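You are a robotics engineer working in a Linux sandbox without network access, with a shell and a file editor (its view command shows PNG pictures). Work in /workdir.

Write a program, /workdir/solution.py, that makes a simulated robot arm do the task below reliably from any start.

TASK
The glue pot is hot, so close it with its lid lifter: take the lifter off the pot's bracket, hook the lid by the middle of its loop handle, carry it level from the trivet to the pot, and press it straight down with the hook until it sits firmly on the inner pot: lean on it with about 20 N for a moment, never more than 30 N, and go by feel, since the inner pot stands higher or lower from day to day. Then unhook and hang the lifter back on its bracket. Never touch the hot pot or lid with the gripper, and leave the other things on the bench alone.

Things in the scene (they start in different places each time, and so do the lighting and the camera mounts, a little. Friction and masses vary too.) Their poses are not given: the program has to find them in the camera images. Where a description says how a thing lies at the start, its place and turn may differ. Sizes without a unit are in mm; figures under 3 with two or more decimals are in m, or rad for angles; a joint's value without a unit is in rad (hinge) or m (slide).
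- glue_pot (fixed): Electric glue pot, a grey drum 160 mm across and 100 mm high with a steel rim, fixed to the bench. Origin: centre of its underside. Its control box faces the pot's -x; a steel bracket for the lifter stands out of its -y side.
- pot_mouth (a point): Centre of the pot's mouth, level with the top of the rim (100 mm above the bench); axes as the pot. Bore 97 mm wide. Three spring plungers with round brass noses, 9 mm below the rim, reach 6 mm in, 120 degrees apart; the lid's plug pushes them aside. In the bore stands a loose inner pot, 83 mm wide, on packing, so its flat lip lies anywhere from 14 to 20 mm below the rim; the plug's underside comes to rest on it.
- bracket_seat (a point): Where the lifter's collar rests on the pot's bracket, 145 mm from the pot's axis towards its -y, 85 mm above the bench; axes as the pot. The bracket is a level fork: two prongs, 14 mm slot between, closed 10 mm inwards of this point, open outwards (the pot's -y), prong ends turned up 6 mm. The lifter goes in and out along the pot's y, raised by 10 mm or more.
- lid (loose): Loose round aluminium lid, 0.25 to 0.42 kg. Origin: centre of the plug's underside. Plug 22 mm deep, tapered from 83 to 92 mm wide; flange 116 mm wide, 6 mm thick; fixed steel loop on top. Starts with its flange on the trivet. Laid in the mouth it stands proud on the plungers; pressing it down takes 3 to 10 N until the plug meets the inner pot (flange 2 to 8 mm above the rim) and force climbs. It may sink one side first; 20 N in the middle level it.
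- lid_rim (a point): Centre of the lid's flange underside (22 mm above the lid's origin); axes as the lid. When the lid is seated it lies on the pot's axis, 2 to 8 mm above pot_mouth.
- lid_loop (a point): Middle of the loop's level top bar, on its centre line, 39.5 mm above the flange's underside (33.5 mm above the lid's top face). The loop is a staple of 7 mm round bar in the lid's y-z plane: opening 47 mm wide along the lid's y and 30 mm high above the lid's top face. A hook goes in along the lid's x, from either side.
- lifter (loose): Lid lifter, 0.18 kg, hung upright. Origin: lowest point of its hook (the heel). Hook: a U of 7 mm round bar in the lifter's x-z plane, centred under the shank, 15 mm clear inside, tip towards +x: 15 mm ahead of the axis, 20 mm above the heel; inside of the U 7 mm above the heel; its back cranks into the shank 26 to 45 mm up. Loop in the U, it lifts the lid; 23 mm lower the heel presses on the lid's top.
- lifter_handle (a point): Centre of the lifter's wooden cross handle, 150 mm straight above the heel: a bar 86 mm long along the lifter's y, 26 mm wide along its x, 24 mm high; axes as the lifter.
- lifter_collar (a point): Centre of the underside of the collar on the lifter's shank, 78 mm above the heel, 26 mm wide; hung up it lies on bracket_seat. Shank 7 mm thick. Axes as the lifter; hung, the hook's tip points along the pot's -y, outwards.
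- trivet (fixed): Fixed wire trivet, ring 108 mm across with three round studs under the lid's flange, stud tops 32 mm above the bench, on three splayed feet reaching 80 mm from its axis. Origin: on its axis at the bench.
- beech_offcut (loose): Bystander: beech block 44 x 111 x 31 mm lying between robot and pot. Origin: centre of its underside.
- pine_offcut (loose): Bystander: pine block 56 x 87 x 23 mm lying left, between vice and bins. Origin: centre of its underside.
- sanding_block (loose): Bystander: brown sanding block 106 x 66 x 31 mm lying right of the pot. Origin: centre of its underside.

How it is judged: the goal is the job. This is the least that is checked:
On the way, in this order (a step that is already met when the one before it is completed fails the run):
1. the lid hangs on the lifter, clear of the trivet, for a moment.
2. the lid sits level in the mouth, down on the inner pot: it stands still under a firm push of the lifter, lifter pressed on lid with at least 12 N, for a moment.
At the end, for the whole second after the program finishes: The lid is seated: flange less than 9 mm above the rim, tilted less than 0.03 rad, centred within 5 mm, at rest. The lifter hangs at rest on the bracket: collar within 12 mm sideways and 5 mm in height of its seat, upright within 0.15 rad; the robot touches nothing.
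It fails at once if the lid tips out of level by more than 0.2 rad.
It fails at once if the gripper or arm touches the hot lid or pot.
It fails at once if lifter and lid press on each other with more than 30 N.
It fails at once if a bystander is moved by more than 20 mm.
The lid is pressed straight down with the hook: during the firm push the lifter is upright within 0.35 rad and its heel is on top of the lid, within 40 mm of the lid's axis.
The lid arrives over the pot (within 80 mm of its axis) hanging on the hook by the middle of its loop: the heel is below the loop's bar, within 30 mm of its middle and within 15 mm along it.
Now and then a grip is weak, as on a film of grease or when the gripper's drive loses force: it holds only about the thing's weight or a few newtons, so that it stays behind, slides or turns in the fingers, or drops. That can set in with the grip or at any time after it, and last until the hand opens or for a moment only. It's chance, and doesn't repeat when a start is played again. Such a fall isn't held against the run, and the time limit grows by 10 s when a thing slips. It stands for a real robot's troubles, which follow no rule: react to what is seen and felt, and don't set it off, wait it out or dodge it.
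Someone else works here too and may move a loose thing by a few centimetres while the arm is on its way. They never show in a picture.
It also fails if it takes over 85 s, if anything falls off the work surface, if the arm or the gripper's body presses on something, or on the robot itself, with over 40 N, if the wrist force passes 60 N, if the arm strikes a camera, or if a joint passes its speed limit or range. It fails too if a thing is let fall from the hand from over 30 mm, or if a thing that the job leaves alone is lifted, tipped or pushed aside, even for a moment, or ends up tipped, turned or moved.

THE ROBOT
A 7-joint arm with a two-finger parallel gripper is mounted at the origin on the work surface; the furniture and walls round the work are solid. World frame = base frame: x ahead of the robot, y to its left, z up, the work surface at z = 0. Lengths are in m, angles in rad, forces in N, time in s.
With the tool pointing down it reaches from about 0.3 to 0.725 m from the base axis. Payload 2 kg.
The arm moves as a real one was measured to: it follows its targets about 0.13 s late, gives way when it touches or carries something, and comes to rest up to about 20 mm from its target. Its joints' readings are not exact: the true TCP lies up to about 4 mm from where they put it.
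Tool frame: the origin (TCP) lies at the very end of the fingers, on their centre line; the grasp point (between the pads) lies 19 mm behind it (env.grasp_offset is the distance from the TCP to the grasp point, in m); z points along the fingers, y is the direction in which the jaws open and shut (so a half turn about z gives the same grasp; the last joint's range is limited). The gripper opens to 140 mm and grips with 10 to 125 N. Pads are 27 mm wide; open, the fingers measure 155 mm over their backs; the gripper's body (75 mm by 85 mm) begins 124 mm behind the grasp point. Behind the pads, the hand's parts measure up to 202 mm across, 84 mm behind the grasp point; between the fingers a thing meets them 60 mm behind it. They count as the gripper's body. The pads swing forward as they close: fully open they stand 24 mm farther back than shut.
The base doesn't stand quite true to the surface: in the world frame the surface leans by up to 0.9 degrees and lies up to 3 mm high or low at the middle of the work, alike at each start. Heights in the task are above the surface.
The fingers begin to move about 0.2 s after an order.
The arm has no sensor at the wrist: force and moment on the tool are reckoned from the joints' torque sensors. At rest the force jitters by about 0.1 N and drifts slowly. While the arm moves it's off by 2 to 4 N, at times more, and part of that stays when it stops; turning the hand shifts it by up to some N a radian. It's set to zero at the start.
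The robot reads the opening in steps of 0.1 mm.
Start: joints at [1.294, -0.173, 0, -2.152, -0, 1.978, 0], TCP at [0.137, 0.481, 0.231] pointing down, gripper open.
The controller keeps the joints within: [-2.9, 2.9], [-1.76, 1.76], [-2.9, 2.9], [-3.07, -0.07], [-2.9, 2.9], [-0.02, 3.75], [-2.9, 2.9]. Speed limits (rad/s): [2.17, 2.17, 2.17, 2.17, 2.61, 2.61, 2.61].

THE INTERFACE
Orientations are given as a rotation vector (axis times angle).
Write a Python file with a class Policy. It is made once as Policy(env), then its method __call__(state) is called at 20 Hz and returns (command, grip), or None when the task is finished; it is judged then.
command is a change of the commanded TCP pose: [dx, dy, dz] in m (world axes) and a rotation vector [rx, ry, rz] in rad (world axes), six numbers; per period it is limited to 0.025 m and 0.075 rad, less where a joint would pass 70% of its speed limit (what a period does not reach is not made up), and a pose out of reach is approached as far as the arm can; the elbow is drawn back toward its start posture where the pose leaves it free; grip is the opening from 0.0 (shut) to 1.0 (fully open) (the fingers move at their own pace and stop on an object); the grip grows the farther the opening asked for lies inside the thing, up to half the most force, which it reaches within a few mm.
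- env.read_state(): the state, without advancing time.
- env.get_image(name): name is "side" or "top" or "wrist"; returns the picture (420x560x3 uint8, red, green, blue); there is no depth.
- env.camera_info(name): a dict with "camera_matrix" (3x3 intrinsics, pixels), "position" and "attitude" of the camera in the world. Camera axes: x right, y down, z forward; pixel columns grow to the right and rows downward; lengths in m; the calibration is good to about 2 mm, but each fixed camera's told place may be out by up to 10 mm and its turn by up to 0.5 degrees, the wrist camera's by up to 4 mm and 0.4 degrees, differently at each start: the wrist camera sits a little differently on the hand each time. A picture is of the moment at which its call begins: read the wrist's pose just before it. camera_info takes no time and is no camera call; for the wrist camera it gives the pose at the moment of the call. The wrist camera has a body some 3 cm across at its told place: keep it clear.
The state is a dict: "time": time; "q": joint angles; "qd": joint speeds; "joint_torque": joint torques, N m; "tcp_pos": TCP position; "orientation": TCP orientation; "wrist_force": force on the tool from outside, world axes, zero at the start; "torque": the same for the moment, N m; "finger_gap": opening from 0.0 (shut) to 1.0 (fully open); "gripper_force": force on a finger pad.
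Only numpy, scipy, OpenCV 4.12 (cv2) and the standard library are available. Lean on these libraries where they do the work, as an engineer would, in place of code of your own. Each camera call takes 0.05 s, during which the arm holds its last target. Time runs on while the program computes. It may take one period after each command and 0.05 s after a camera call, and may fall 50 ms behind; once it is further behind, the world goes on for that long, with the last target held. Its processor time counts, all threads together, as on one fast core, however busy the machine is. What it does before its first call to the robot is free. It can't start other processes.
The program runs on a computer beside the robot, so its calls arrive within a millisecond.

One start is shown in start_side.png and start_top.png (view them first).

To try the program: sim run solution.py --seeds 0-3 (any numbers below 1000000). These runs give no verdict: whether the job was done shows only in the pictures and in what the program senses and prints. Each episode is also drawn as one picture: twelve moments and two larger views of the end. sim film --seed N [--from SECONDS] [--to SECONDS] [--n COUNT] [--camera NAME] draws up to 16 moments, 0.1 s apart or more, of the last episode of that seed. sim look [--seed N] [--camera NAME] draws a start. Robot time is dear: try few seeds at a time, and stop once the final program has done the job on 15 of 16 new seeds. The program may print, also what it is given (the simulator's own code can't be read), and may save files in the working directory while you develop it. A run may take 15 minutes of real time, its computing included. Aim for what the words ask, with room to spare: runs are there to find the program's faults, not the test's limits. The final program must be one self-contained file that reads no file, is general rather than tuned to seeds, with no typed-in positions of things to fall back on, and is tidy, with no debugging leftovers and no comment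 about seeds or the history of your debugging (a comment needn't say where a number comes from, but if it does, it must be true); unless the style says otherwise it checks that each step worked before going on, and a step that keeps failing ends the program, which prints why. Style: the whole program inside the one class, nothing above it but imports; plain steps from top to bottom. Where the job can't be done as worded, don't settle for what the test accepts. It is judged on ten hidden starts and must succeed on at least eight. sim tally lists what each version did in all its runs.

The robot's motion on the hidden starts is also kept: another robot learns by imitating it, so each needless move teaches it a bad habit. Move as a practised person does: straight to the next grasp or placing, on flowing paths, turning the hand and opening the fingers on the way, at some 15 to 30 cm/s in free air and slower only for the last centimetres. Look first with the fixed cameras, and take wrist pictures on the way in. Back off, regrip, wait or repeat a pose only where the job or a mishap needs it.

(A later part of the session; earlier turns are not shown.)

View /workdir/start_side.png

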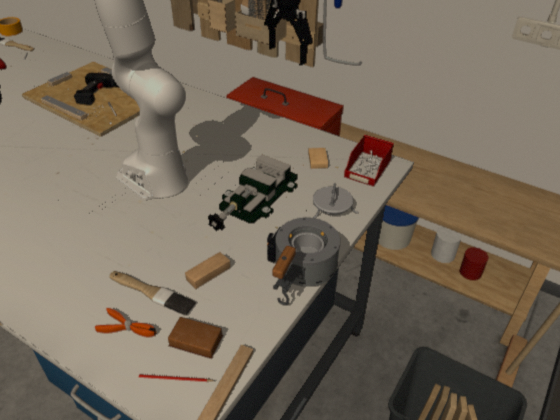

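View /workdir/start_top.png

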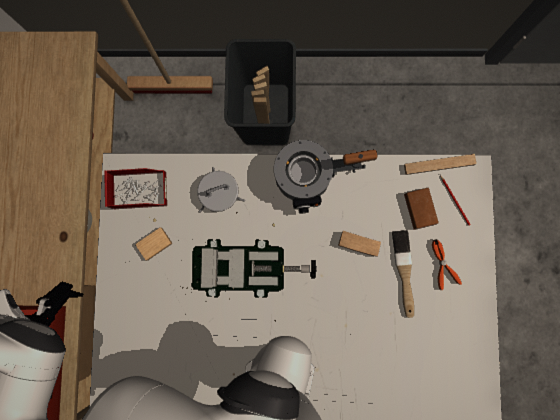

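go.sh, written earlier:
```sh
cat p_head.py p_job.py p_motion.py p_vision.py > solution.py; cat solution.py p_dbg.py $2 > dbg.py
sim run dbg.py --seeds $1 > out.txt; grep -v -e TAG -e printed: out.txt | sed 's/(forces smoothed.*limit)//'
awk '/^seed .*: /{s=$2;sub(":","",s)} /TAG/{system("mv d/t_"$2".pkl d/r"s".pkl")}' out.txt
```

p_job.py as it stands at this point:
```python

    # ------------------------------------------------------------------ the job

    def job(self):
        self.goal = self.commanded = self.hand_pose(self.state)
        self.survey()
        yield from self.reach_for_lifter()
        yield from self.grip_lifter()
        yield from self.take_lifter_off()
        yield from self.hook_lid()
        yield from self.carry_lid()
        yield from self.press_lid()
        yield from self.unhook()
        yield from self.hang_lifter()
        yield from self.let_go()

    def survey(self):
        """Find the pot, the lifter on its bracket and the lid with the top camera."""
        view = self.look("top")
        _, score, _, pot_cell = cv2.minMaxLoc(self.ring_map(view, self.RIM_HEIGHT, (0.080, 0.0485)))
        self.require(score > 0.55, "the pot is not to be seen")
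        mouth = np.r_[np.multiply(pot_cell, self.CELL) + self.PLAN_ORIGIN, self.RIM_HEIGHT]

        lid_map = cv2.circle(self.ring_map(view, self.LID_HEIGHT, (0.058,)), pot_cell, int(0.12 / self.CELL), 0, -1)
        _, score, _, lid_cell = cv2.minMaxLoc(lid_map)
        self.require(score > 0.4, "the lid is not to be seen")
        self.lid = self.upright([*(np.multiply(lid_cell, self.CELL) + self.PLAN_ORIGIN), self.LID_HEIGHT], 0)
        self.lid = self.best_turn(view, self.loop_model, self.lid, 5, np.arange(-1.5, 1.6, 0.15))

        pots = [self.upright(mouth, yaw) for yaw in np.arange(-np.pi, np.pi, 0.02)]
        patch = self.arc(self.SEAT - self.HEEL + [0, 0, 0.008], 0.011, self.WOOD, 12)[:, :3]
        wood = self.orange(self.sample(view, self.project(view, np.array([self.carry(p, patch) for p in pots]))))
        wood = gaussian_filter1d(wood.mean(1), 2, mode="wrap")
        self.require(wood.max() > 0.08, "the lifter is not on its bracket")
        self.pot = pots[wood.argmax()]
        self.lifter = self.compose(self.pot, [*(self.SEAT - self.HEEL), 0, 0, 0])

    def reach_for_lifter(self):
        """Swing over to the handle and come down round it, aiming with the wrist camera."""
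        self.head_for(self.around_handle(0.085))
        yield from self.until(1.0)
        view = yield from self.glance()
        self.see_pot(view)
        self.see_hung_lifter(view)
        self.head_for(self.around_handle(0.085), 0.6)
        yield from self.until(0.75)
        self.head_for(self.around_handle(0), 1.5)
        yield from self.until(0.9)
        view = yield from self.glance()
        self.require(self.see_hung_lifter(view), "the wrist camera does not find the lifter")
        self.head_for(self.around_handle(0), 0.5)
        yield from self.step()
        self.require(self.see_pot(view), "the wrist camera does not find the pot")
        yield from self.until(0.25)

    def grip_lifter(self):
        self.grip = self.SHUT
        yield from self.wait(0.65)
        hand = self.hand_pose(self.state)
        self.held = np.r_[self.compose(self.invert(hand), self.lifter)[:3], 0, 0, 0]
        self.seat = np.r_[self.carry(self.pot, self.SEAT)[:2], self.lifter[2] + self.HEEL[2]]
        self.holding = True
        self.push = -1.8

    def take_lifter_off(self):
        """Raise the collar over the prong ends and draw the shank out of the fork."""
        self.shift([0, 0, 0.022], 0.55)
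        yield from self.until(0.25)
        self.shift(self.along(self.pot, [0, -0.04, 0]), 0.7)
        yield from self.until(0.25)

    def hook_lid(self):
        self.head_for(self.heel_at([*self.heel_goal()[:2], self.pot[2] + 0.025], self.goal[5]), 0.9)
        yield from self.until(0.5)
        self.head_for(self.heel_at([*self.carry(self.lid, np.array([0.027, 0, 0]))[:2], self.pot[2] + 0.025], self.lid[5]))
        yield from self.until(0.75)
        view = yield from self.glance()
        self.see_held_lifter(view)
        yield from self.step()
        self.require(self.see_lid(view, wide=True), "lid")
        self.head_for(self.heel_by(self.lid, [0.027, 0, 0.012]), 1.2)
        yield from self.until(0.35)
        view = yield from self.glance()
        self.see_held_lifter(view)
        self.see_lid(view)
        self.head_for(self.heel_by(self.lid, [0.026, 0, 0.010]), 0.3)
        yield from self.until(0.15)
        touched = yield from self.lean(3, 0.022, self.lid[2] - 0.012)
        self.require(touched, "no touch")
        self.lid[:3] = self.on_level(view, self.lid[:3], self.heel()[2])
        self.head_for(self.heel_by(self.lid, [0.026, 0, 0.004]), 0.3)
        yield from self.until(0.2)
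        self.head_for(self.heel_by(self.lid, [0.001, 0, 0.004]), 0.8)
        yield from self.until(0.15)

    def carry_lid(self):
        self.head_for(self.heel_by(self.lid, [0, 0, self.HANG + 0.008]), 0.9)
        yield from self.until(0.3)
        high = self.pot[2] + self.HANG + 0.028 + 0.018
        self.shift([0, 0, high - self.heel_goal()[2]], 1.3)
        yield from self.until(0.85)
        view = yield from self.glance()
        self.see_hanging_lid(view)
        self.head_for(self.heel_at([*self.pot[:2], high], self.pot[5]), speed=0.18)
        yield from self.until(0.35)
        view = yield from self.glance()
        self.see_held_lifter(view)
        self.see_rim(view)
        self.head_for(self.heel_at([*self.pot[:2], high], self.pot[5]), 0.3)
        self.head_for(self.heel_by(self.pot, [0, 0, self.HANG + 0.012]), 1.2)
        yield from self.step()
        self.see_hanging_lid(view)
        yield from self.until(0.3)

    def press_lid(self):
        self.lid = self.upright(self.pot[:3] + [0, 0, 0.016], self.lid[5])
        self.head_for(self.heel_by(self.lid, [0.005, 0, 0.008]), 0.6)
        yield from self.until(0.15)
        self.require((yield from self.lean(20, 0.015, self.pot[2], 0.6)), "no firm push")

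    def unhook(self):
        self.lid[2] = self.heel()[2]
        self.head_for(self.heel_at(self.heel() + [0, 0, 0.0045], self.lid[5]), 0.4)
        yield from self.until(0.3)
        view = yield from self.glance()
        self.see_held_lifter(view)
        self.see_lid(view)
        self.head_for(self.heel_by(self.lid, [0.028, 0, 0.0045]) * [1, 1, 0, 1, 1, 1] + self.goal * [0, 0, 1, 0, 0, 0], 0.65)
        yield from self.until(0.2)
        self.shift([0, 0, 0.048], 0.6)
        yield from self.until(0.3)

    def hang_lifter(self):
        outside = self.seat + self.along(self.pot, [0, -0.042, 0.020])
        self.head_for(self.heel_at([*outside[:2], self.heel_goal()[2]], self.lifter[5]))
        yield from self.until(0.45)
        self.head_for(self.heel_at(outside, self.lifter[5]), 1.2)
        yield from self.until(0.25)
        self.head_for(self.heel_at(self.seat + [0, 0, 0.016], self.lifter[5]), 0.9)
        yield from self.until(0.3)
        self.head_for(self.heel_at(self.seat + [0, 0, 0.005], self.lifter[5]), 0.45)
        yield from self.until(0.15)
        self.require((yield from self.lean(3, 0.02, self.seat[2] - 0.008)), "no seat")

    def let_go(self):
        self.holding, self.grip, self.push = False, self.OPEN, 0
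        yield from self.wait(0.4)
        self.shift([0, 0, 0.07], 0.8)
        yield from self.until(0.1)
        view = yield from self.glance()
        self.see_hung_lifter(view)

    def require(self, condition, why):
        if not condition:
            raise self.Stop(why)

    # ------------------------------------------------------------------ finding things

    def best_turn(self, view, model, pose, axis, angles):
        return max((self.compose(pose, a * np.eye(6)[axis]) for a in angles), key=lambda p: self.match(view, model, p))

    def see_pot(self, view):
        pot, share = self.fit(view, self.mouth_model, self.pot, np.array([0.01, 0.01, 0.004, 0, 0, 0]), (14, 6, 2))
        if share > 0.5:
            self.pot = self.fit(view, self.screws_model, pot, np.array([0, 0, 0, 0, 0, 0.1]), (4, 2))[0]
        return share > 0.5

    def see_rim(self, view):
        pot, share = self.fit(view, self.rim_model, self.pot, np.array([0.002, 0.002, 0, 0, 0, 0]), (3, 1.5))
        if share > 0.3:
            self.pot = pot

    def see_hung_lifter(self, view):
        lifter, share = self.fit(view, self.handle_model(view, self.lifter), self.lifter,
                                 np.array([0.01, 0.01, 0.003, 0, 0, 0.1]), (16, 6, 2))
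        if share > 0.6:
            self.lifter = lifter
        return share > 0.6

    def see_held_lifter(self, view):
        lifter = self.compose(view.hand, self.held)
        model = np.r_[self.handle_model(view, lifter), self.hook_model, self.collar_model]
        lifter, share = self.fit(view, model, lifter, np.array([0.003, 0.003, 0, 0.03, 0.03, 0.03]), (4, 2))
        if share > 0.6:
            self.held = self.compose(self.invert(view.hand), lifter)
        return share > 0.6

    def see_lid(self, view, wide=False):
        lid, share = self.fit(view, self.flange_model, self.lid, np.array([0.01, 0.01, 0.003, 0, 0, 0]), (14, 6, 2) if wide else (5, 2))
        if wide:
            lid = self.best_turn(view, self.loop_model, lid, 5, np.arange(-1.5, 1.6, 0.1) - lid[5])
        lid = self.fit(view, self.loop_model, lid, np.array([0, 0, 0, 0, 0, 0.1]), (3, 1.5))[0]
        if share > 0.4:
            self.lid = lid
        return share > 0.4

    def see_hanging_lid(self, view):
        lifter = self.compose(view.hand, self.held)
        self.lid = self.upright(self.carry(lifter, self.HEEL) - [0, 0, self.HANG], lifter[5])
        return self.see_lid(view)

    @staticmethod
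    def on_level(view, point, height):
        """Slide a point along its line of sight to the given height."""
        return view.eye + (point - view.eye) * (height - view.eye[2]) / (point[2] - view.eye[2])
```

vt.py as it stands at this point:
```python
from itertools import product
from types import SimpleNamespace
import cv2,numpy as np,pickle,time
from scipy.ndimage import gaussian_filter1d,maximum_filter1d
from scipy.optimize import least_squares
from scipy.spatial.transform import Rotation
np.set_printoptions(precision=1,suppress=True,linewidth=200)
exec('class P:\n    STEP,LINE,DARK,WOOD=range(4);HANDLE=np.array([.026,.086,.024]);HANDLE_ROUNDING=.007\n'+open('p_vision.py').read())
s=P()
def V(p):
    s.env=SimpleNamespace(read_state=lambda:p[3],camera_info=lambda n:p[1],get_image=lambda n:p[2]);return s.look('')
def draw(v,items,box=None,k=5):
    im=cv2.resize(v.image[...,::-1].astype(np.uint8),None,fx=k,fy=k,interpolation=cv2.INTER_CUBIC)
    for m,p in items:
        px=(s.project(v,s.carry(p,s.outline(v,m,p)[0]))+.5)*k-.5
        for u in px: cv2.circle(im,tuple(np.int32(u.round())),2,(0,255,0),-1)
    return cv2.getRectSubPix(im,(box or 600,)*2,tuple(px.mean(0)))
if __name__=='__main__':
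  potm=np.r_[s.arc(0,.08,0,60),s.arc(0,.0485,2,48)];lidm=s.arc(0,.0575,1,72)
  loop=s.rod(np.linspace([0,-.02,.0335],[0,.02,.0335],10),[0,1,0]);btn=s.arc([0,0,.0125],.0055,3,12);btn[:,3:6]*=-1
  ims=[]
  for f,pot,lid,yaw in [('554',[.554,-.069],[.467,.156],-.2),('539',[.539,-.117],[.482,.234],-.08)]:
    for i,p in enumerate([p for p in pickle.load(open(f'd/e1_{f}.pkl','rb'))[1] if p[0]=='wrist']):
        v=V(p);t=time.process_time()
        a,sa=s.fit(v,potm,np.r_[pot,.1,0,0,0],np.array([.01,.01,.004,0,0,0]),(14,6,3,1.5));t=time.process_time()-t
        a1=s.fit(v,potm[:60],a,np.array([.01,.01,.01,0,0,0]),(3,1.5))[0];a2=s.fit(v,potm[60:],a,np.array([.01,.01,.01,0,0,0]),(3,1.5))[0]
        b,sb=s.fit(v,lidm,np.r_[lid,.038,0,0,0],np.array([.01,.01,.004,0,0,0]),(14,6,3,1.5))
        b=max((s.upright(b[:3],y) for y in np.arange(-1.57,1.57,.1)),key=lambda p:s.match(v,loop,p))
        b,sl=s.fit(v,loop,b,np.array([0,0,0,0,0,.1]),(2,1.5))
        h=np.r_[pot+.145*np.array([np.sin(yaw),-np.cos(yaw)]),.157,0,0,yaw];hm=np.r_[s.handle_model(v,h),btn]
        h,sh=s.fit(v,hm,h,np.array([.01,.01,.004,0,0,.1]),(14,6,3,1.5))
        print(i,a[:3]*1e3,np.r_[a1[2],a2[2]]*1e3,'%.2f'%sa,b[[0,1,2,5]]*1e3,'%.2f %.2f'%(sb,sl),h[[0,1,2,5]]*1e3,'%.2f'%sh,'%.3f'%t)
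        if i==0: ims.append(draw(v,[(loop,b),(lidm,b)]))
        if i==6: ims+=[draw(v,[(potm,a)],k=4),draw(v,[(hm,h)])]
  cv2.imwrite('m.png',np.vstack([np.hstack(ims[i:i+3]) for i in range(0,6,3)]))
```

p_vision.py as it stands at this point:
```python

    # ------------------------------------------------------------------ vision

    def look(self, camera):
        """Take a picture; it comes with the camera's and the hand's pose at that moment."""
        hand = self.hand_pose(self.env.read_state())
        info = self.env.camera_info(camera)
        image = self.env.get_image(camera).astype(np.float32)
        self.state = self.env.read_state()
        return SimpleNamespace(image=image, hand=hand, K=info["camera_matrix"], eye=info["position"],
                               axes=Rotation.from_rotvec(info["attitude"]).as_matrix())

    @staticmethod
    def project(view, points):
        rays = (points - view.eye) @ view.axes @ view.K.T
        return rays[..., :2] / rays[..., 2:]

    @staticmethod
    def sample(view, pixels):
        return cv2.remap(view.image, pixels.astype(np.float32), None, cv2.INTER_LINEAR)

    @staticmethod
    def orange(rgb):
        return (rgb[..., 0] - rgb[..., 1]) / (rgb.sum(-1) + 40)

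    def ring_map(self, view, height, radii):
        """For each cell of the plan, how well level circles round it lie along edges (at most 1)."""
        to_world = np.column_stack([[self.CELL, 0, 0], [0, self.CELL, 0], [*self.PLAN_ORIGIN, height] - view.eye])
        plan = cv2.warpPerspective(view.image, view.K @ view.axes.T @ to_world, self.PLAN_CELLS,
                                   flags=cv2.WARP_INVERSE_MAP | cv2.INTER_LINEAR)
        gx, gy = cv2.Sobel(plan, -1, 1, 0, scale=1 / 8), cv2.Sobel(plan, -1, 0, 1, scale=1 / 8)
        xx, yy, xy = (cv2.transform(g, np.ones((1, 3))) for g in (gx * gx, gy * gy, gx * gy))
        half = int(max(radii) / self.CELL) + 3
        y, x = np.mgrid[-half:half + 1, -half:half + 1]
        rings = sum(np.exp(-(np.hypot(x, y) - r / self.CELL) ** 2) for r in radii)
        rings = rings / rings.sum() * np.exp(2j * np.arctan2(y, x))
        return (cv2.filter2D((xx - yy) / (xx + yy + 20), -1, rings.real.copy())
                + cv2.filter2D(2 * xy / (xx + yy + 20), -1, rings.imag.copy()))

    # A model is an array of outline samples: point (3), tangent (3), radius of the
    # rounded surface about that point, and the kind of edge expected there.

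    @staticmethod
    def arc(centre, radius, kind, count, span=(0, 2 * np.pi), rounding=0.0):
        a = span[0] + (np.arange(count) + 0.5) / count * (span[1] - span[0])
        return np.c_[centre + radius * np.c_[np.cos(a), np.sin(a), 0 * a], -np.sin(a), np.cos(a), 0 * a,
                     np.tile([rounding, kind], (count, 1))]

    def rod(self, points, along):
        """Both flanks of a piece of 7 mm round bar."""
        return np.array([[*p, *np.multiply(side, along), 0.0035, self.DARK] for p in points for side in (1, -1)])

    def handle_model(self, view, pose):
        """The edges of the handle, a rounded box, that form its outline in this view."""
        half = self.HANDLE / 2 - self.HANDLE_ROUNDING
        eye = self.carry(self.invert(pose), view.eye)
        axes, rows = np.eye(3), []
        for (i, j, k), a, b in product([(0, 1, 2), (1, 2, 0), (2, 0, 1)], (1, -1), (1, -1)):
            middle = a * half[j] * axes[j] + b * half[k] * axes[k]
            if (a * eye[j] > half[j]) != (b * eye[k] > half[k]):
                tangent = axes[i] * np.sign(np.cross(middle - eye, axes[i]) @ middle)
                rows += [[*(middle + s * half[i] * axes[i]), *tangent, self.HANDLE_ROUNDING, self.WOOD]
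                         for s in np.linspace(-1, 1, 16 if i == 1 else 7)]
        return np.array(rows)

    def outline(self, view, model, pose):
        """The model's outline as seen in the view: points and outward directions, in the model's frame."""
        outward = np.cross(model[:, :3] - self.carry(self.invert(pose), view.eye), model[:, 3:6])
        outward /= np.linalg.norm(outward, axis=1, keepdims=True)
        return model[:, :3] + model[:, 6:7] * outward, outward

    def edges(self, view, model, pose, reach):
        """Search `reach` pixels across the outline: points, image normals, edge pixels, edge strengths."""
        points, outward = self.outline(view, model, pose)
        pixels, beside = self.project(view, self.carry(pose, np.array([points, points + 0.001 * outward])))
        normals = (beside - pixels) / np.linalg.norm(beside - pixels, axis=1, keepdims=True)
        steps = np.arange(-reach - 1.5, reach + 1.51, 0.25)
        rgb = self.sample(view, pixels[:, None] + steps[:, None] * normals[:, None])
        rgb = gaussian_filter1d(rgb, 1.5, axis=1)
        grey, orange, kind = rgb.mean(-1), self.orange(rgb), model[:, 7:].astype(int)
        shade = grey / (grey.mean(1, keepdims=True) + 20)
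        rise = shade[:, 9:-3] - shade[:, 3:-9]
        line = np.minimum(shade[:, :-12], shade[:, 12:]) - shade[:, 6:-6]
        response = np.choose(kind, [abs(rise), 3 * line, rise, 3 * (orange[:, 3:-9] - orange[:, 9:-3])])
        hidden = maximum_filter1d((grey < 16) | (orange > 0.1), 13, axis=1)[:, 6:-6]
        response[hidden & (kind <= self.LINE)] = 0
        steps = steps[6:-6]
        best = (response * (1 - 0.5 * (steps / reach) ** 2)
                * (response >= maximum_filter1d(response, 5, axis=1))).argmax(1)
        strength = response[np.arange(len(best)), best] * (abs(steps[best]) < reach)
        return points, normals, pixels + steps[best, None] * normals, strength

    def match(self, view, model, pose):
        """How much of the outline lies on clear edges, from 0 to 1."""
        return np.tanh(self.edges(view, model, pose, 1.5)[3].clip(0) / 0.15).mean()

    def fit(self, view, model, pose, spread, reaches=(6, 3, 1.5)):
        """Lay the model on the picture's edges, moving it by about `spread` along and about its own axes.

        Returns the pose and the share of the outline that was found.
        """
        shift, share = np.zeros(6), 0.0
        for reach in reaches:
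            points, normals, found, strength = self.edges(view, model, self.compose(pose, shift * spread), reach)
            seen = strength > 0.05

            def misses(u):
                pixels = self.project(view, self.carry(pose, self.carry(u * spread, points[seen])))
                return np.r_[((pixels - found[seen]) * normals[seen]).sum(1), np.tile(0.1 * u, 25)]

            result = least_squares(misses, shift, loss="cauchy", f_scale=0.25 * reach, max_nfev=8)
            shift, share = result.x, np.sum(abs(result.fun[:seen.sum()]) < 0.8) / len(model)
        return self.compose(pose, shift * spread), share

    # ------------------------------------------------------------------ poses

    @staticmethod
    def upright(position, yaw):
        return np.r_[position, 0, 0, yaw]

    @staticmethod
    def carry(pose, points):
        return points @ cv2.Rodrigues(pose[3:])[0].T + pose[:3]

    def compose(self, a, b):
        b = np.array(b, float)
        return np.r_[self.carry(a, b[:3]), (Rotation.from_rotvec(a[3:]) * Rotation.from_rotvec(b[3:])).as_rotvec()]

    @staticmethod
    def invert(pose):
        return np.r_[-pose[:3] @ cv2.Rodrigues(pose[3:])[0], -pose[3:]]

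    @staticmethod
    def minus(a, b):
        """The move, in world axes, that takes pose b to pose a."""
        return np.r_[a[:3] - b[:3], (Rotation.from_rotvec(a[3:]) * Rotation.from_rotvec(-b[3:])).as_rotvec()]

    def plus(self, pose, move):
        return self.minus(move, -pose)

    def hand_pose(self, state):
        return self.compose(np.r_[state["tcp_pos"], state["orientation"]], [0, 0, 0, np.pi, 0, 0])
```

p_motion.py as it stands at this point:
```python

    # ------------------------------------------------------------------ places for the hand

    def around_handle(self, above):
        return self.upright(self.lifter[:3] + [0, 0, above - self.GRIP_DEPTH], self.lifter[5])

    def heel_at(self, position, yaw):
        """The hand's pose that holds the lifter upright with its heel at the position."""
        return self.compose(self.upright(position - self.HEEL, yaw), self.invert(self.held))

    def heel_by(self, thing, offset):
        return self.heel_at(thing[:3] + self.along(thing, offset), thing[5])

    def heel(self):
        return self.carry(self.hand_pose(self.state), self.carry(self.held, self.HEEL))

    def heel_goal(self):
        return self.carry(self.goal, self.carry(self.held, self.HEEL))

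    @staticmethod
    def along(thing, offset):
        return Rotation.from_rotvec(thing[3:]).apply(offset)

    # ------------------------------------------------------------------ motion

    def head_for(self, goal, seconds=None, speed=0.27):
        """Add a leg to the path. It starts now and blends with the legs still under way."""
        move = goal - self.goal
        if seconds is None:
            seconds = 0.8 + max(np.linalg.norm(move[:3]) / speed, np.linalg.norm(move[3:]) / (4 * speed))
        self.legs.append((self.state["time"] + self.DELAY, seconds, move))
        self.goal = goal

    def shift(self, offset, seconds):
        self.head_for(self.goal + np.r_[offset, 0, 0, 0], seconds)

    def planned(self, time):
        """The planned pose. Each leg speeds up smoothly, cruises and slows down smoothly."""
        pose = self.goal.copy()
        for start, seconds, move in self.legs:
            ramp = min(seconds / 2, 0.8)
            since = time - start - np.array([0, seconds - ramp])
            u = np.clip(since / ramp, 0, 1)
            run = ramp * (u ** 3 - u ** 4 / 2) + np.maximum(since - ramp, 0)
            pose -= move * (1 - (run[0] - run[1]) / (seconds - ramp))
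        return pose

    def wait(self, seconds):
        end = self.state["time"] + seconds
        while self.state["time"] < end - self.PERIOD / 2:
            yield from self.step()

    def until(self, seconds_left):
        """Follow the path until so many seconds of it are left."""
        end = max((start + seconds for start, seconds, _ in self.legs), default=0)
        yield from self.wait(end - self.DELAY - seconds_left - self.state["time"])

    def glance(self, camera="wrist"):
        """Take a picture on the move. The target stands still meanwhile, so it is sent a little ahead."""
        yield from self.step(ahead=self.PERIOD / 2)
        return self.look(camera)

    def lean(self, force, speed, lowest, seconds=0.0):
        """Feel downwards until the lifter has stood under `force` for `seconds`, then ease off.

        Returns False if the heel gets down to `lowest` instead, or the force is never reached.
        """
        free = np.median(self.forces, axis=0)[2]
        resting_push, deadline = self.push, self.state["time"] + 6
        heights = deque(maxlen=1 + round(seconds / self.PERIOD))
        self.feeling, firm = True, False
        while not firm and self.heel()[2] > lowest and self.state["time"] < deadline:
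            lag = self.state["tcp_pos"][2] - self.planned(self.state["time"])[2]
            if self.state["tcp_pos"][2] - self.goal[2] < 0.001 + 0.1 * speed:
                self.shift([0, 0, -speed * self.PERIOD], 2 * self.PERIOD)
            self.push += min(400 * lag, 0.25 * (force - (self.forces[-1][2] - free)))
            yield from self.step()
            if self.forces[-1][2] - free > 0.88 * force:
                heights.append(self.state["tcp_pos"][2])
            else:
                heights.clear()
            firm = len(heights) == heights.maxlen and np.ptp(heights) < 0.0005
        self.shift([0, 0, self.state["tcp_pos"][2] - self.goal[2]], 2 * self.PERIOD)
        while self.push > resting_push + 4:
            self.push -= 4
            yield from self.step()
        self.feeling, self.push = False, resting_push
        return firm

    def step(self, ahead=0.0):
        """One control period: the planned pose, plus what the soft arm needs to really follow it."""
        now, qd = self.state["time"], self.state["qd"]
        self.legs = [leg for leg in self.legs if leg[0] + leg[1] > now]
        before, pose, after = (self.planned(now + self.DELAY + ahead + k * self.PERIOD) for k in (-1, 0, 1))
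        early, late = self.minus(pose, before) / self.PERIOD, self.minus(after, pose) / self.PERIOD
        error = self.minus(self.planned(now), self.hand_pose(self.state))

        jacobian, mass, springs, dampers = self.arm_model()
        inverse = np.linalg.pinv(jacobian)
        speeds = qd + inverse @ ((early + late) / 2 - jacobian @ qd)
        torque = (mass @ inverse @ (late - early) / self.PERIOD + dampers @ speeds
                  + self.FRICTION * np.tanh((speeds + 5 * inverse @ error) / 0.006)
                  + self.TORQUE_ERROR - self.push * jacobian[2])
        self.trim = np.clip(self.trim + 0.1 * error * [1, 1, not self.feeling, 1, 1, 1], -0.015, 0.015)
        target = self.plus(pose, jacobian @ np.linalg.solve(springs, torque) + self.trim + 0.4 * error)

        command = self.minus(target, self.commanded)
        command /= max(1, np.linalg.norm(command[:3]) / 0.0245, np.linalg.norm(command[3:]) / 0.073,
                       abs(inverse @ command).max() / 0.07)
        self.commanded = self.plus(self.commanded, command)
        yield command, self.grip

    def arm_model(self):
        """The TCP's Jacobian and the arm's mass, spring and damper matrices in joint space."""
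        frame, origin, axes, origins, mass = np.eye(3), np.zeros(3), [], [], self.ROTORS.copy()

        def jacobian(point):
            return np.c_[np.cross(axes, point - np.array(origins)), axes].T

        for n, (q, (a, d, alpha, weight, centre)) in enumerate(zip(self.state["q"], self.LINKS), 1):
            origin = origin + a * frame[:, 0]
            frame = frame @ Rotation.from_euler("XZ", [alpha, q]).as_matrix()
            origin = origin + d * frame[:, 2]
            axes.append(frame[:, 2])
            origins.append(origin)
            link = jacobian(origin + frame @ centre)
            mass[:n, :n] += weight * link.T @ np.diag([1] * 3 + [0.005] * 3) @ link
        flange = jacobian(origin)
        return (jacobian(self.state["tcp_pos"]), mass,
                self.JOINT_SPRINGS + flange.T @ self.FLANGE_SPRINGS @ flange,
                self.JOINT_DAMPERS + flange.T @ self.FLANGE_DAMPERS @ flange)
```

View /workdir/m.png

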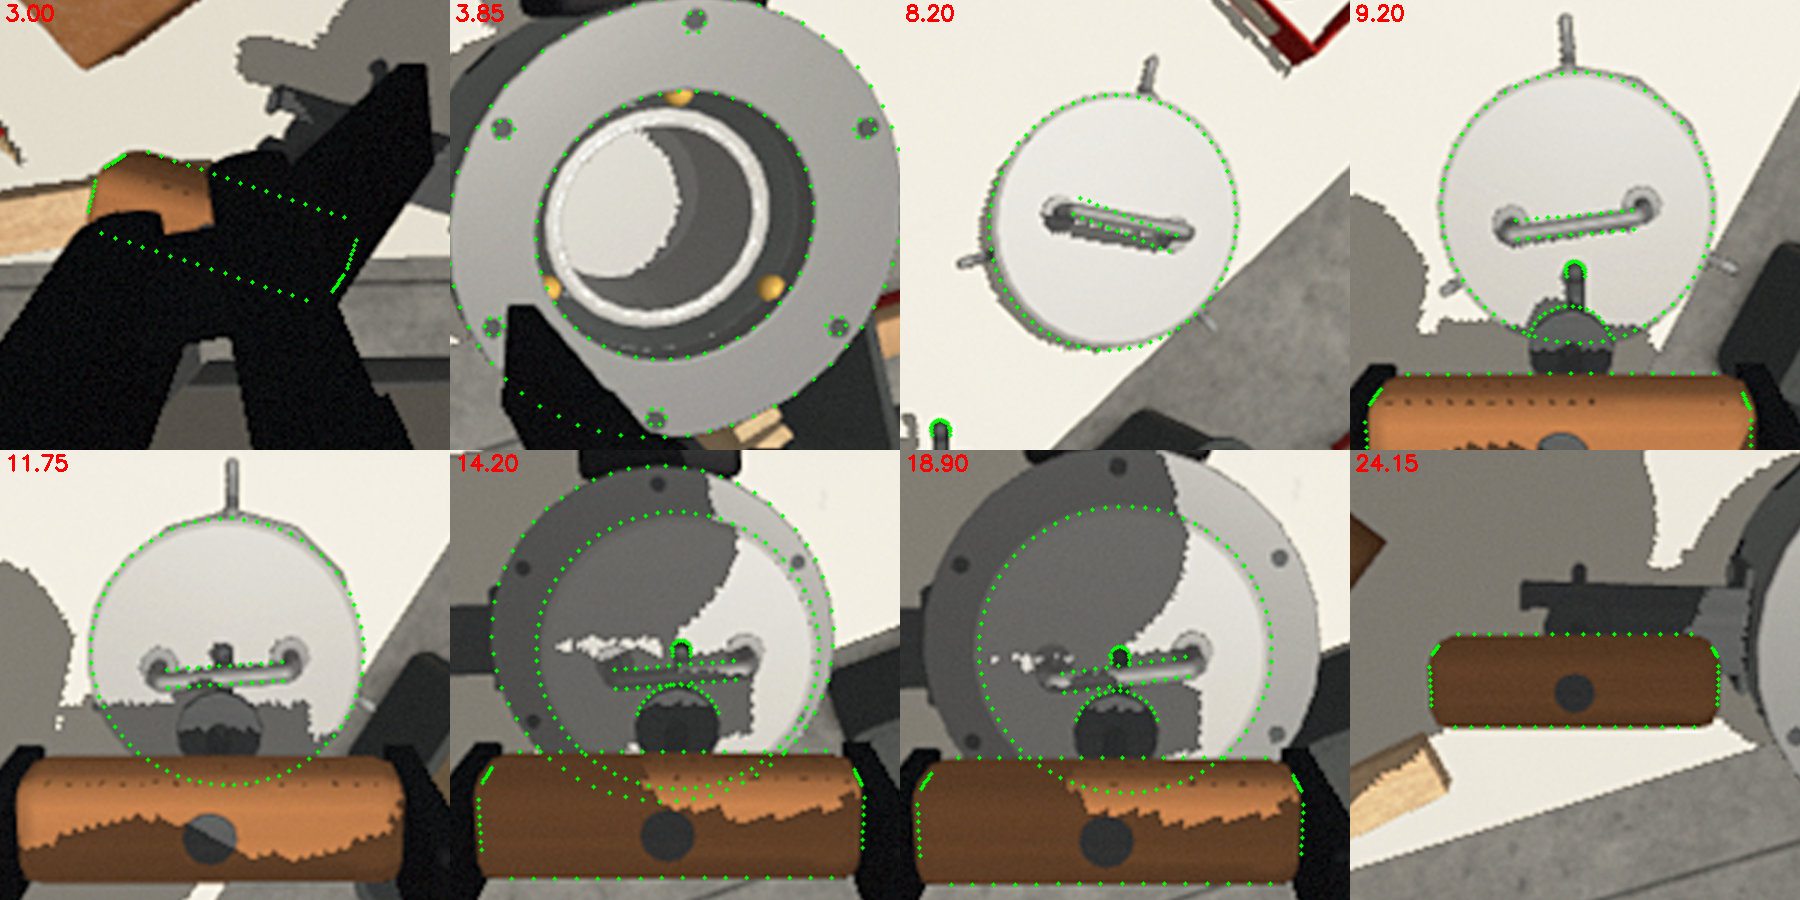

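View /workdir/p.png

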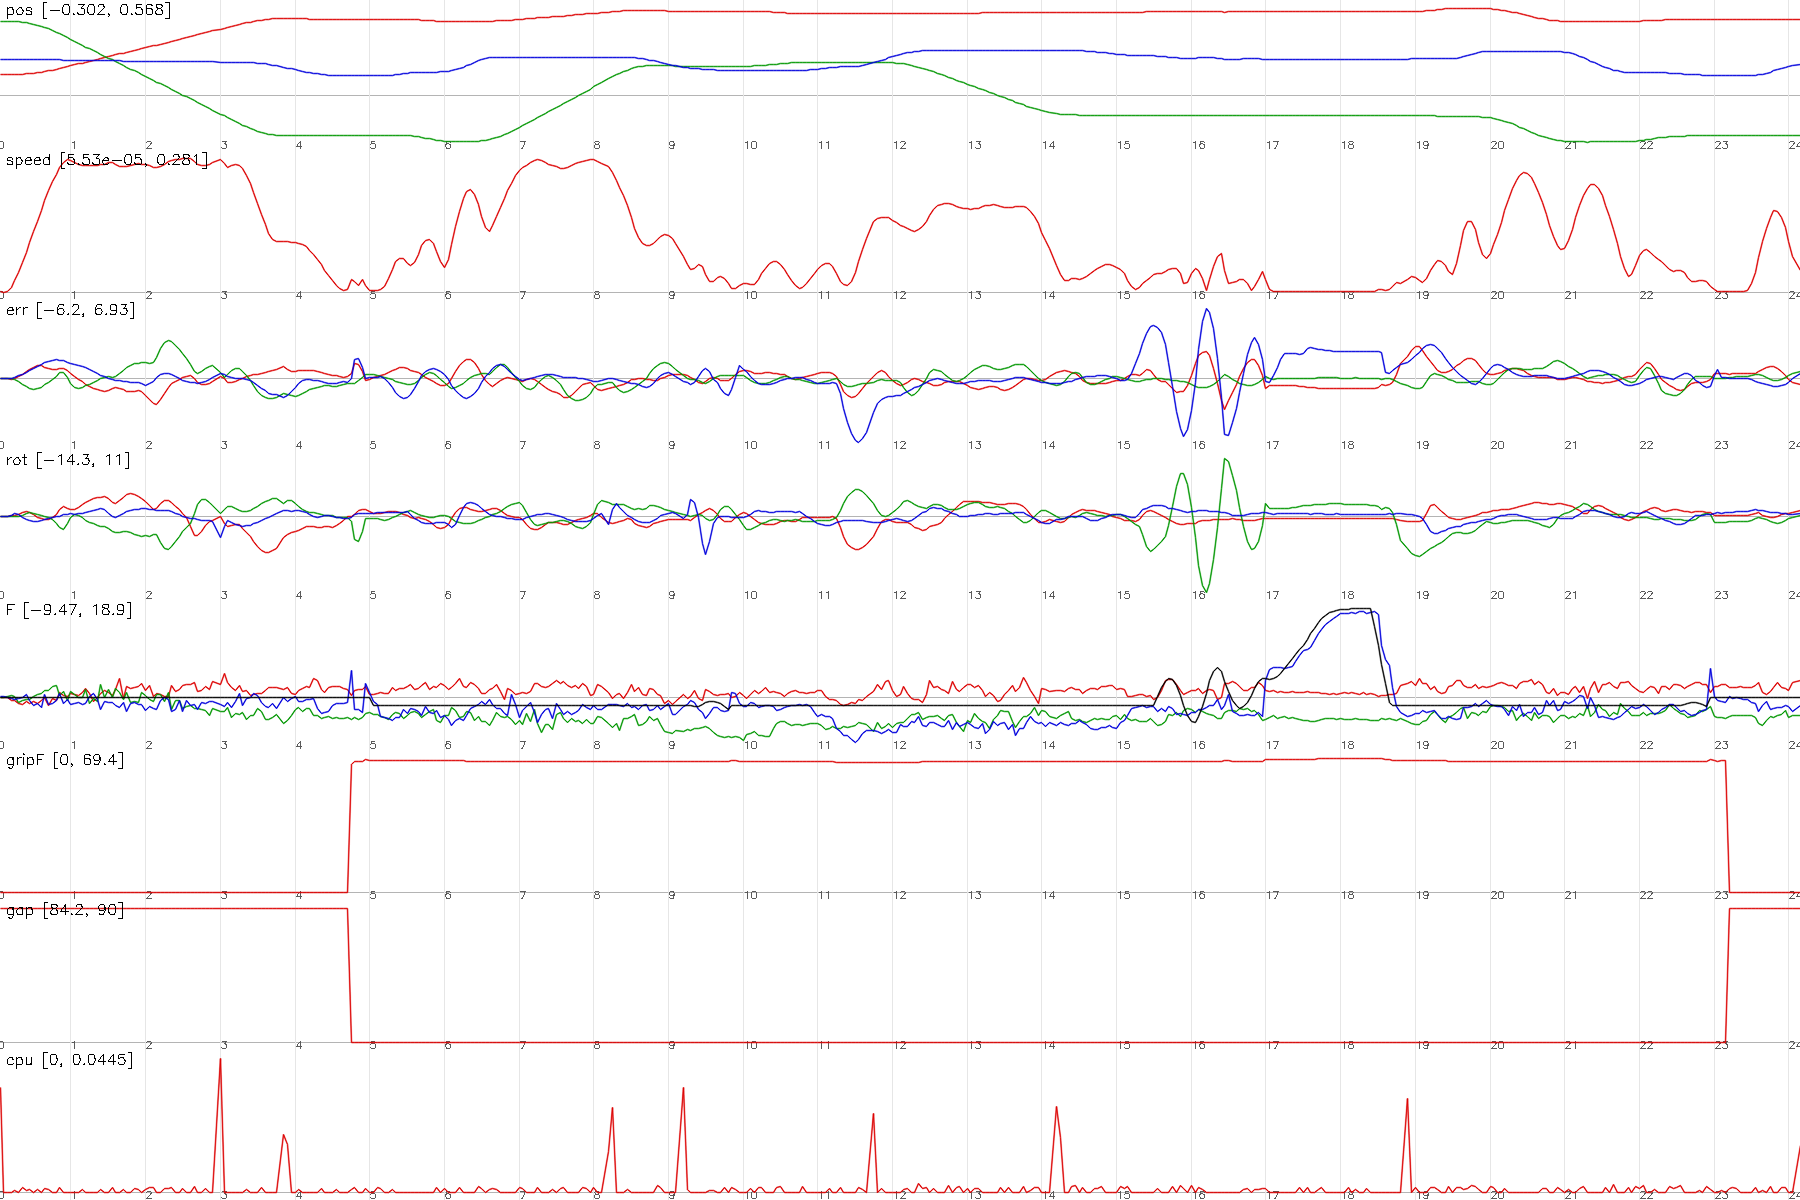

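```bash
cd /workdir; cat > ed.py <<'E'
def rep(f,a,b):
    s=open(f).read(); assert s.count(a)==1,(f,a,s.count(a)); open(f,'w').write(s.replace(a,b))
E
python3 - <<'E'
from ed import rep
rep('p_job.py','''        self.see_pot(view)
        self.see_hung_lifter(view)
''','''        self.see_pot(view)
        self.lifter[:3] = self.carry(self.pot, self.SEAT - self.HEEL)
''')
rep('p_vision.py',"(rgb.sum(-1) + 40)","np.maximum(rgb.sum(-1) + 40, 140)")
rep('p_motion.py','''            self.push += min(400 * lag, 0.25 * (force - (self.forces[-1][2] - free)))
''','''            felt = self.forces[-1][2] - free
            self.feeling = felt > 2 or self.push > resting_push + 1
            if self.feeling:
                self.push += min(np.clip(500 * lag, 0, 1), 0.25 * (force - felt))
''')
rep('p_motion.py',"self.feeling, firm = True, False","firm = False")
rep('p_job.py','''        high = self.pot[2] + self.HANG''','''        self.push -= 3.2
        high = self.pot[2] + self.HANG''')
rep('p_job.py','''        self.see_held_lifter(view)
        self.see_rim(view)''','''        self.see_rim(view)''')
rep('p_job.py','''[0.005, 0, 0.008]), 0.6)
''','''[0.005, 0, 0.008]), 0.7)
        self.push += 3.2
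''')
rep('p_job.py','''        self.see_held_lifter(view)
        self.see_lid(view)
        self.head_for(self.heel_by(self.lid, [0.028''','''        self.see_lid(view)
        self.head_for(self.heel_by(self.lid, [0.028''')
E
cat > summ.py <<'E'
import sys,pickle,numpy as np
for s in range(int(sys.argv[1]),int(sys.argv[2])+1):
    try:L,V,T=pickle.load(open(f'd/r{s}.pkl','rb'))
    except Exception: print(s,'no log');continue
    g=[l for i,l in enumerate(L) if l['grip']<.6 and L[max(0,i-10)]['grip']<.6]
    e=np.array([l['hand']-l['plan'] for l in L])[:,:3]
    print(s,'gripF %.0f-%.0f gap %.1f-%.1f'%(min(l['gripper_force'] for l in g),max(l['gripper_force'] for l in g),140*min(l['finger_gap'] for l in g),140*max(l['finger_gap'] for l in g)) if g else '','err',(abs(e).max(0)*1e3).round(1),[t.split('] ')[-1][:40] for t in T if 'lean' in t],T[-1].split('d=')[-1])
E
bash go.sh 1-10; python3 summ.py 1 10
```

View /workdir/pics/film_18_0.png

```text
seed 1: ran (23.7 s)
  peaks : {'wrist_N': 18.29, 'joint_speed': 0.35}
seed 2: ran (26.35 s)
  peaks : {'wrist_N': 20.16, 'joint_speed': 0.31}
seed 3: ran (23.95 s)
  peaks : {'wrist_N': 18.35, 'joint_speed': 0.26}
seed 4: ran (24.6 s)
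  peaks : {'wrist_N': 16.96, 'joint_speed': 0.35}
seed 5: ran (24.1 s)
  peaks : {'wrist_N': 17.25, 'joint_speed': 0.29}
seed 6: ran (9.8 s)
  peaks : {'wrist_N': 6.19, 'joint_speed': 0.31}
    Stopped at 8.5 s: lid
seed 7: ran (25.6 s)
  peaks : {'wrist_N': 19.12, 'joint_speed': 0.32}
seed 8: ran (20.0 s)
  peaks : {'wrist_N': 16.89, 'joint_speed': 0.32}
    Stopped at 18.7 s: no firm push
seed 9: ran (24.8 s)
  peaks : {'wrist_N': 17.41, 'joint_speed': 0.34}
seed 10: ran (24.85 s)
  peaks : {'wrist_N': 18.08, 'joint_speed': 0.34}
seed 1 drawn, picture: /workdir/pics/film_28_1.png
seed 2 drawn, picture: /workdir/pics/film_28_2.png
seed 3 drawn, picture: /workdir/pics/film_28_3.png
seed 4 drawn, picture: /workdir/pics/film_28_4.png
seed 5 drawn, picture: /workdir/pics/film_28_5.png
seed 6 drawn, picture: /workdir/pics/film_28_6.png
seed 7 drawn, picture: /workdir/pics/film_28_7.png
seed 8 drawn, picture: /workdir/pics/film_28_8.png
seed 9 drawn, picture: /workdir/pics/film_28_9.png
seed 10 drawn, picture: /workdir/pics/film_28_10.png
10 run
1 gripF 67-69 gap 84.2-84.2 err [2.8 3.2 3.1] ['True heel [559.7 127.4  38.4]', 'True heel [537.4 -57.9 109.4]', 'True heel [ 578.4 -195.5    9. ]'] [-0.3  0.1 -0.5  0.   0.   4.7] 0.98
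2 gripF 67-69 gap 84.3-84.3 err [2.8 3.3 3.7] ['True heel [534.1 229.   35. ]', 'True heel [564.6 -82.4 107. ]', 'True heel [ 574.5 -225.4    6.1]'] [-1.5  1.   0.9  0.   0.   3. ] 0.98
3 gripF 67-69 gap 84.2-84.2 err [2.6 3.7 3.3] ['True heel [572.4 154.6  38.9]', 'True heel [456.9 -70.1 108. ]', 'True heel [ 460.5 -213.9    7.7]'] [-1.2 -0.8  0.   0.   0.   1.8] 0.98
4 gripF 67-69 gap 84.5-84.5 err [2.6 3.6 3.1] ['True heel [590.3 176.8  33.9]', 'True heel [ 564.2 -103.1  106.2]', 'True heel [ 518.8 -238.     3.4]'] [-0.8 -0.2 -0.6  0.   0.  -7.6] 0.97
5 gripF 67-69 gap 84.5-84.5 err [2.6 3.4 3. ] ['True heel [492.2 159.1  33.3]', 'True heel [553.5 -70.8 109.8]', 'True heel [ 527.9 -211.1    4.2]'] [-0.4  1.  -0.3  0.   0.  -2.6] 0.93
6 gripF 68-69 gap 84.2-84.2 err [2.5 3.6 1.9] [] [ 0.  0.  0.  0.  0. 73.] 0.42
7 gripF 67-69 gap 84.3-84.3 err [2.5 3.6 3.1] ['True heel [563.1 176.   37.4]', 'True heel [ 547.9 -139.   107.8]', 'True heel [ 517.1 -278.6    7.1]'] [-0.5  0.  -0.8  0.   0.  -1.9] 0.93
8 gripF 11-73 gap 84.5-85.7 err [2.4 3.8 4.1] ['True heel [496.6 137.9  31.2]', 'False heel [ 515.9 -140.9  102.5]'] 18.70 lean [20000.    15.   102.   600.] False heel [ 515.9 -140.9  102.5]
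9 gripF 67-69 gap 84.2-84.2 err [2.6 3.2 3.2] ['True heel [527.9 193.8  42.7]', 'True heel [ 558.8 -121.2  114.2]', 'True heel [ 582.  -262.2    9.2]'] [-2.   0.5  0.2  0.   0.  -0.2] 0.98
10 gripF 67-69 gap 84.3-84.3 err [2.6 3.6 3.9] ['True heel [493.9 136.6  34.6]', 'True heel [ 567.7 -135.7  108.2]', 'True heel [ 528.4 -273.8    5.7]'] [-0.6 -0.4 -0.6  0.   0.   2.9] 0.93
```

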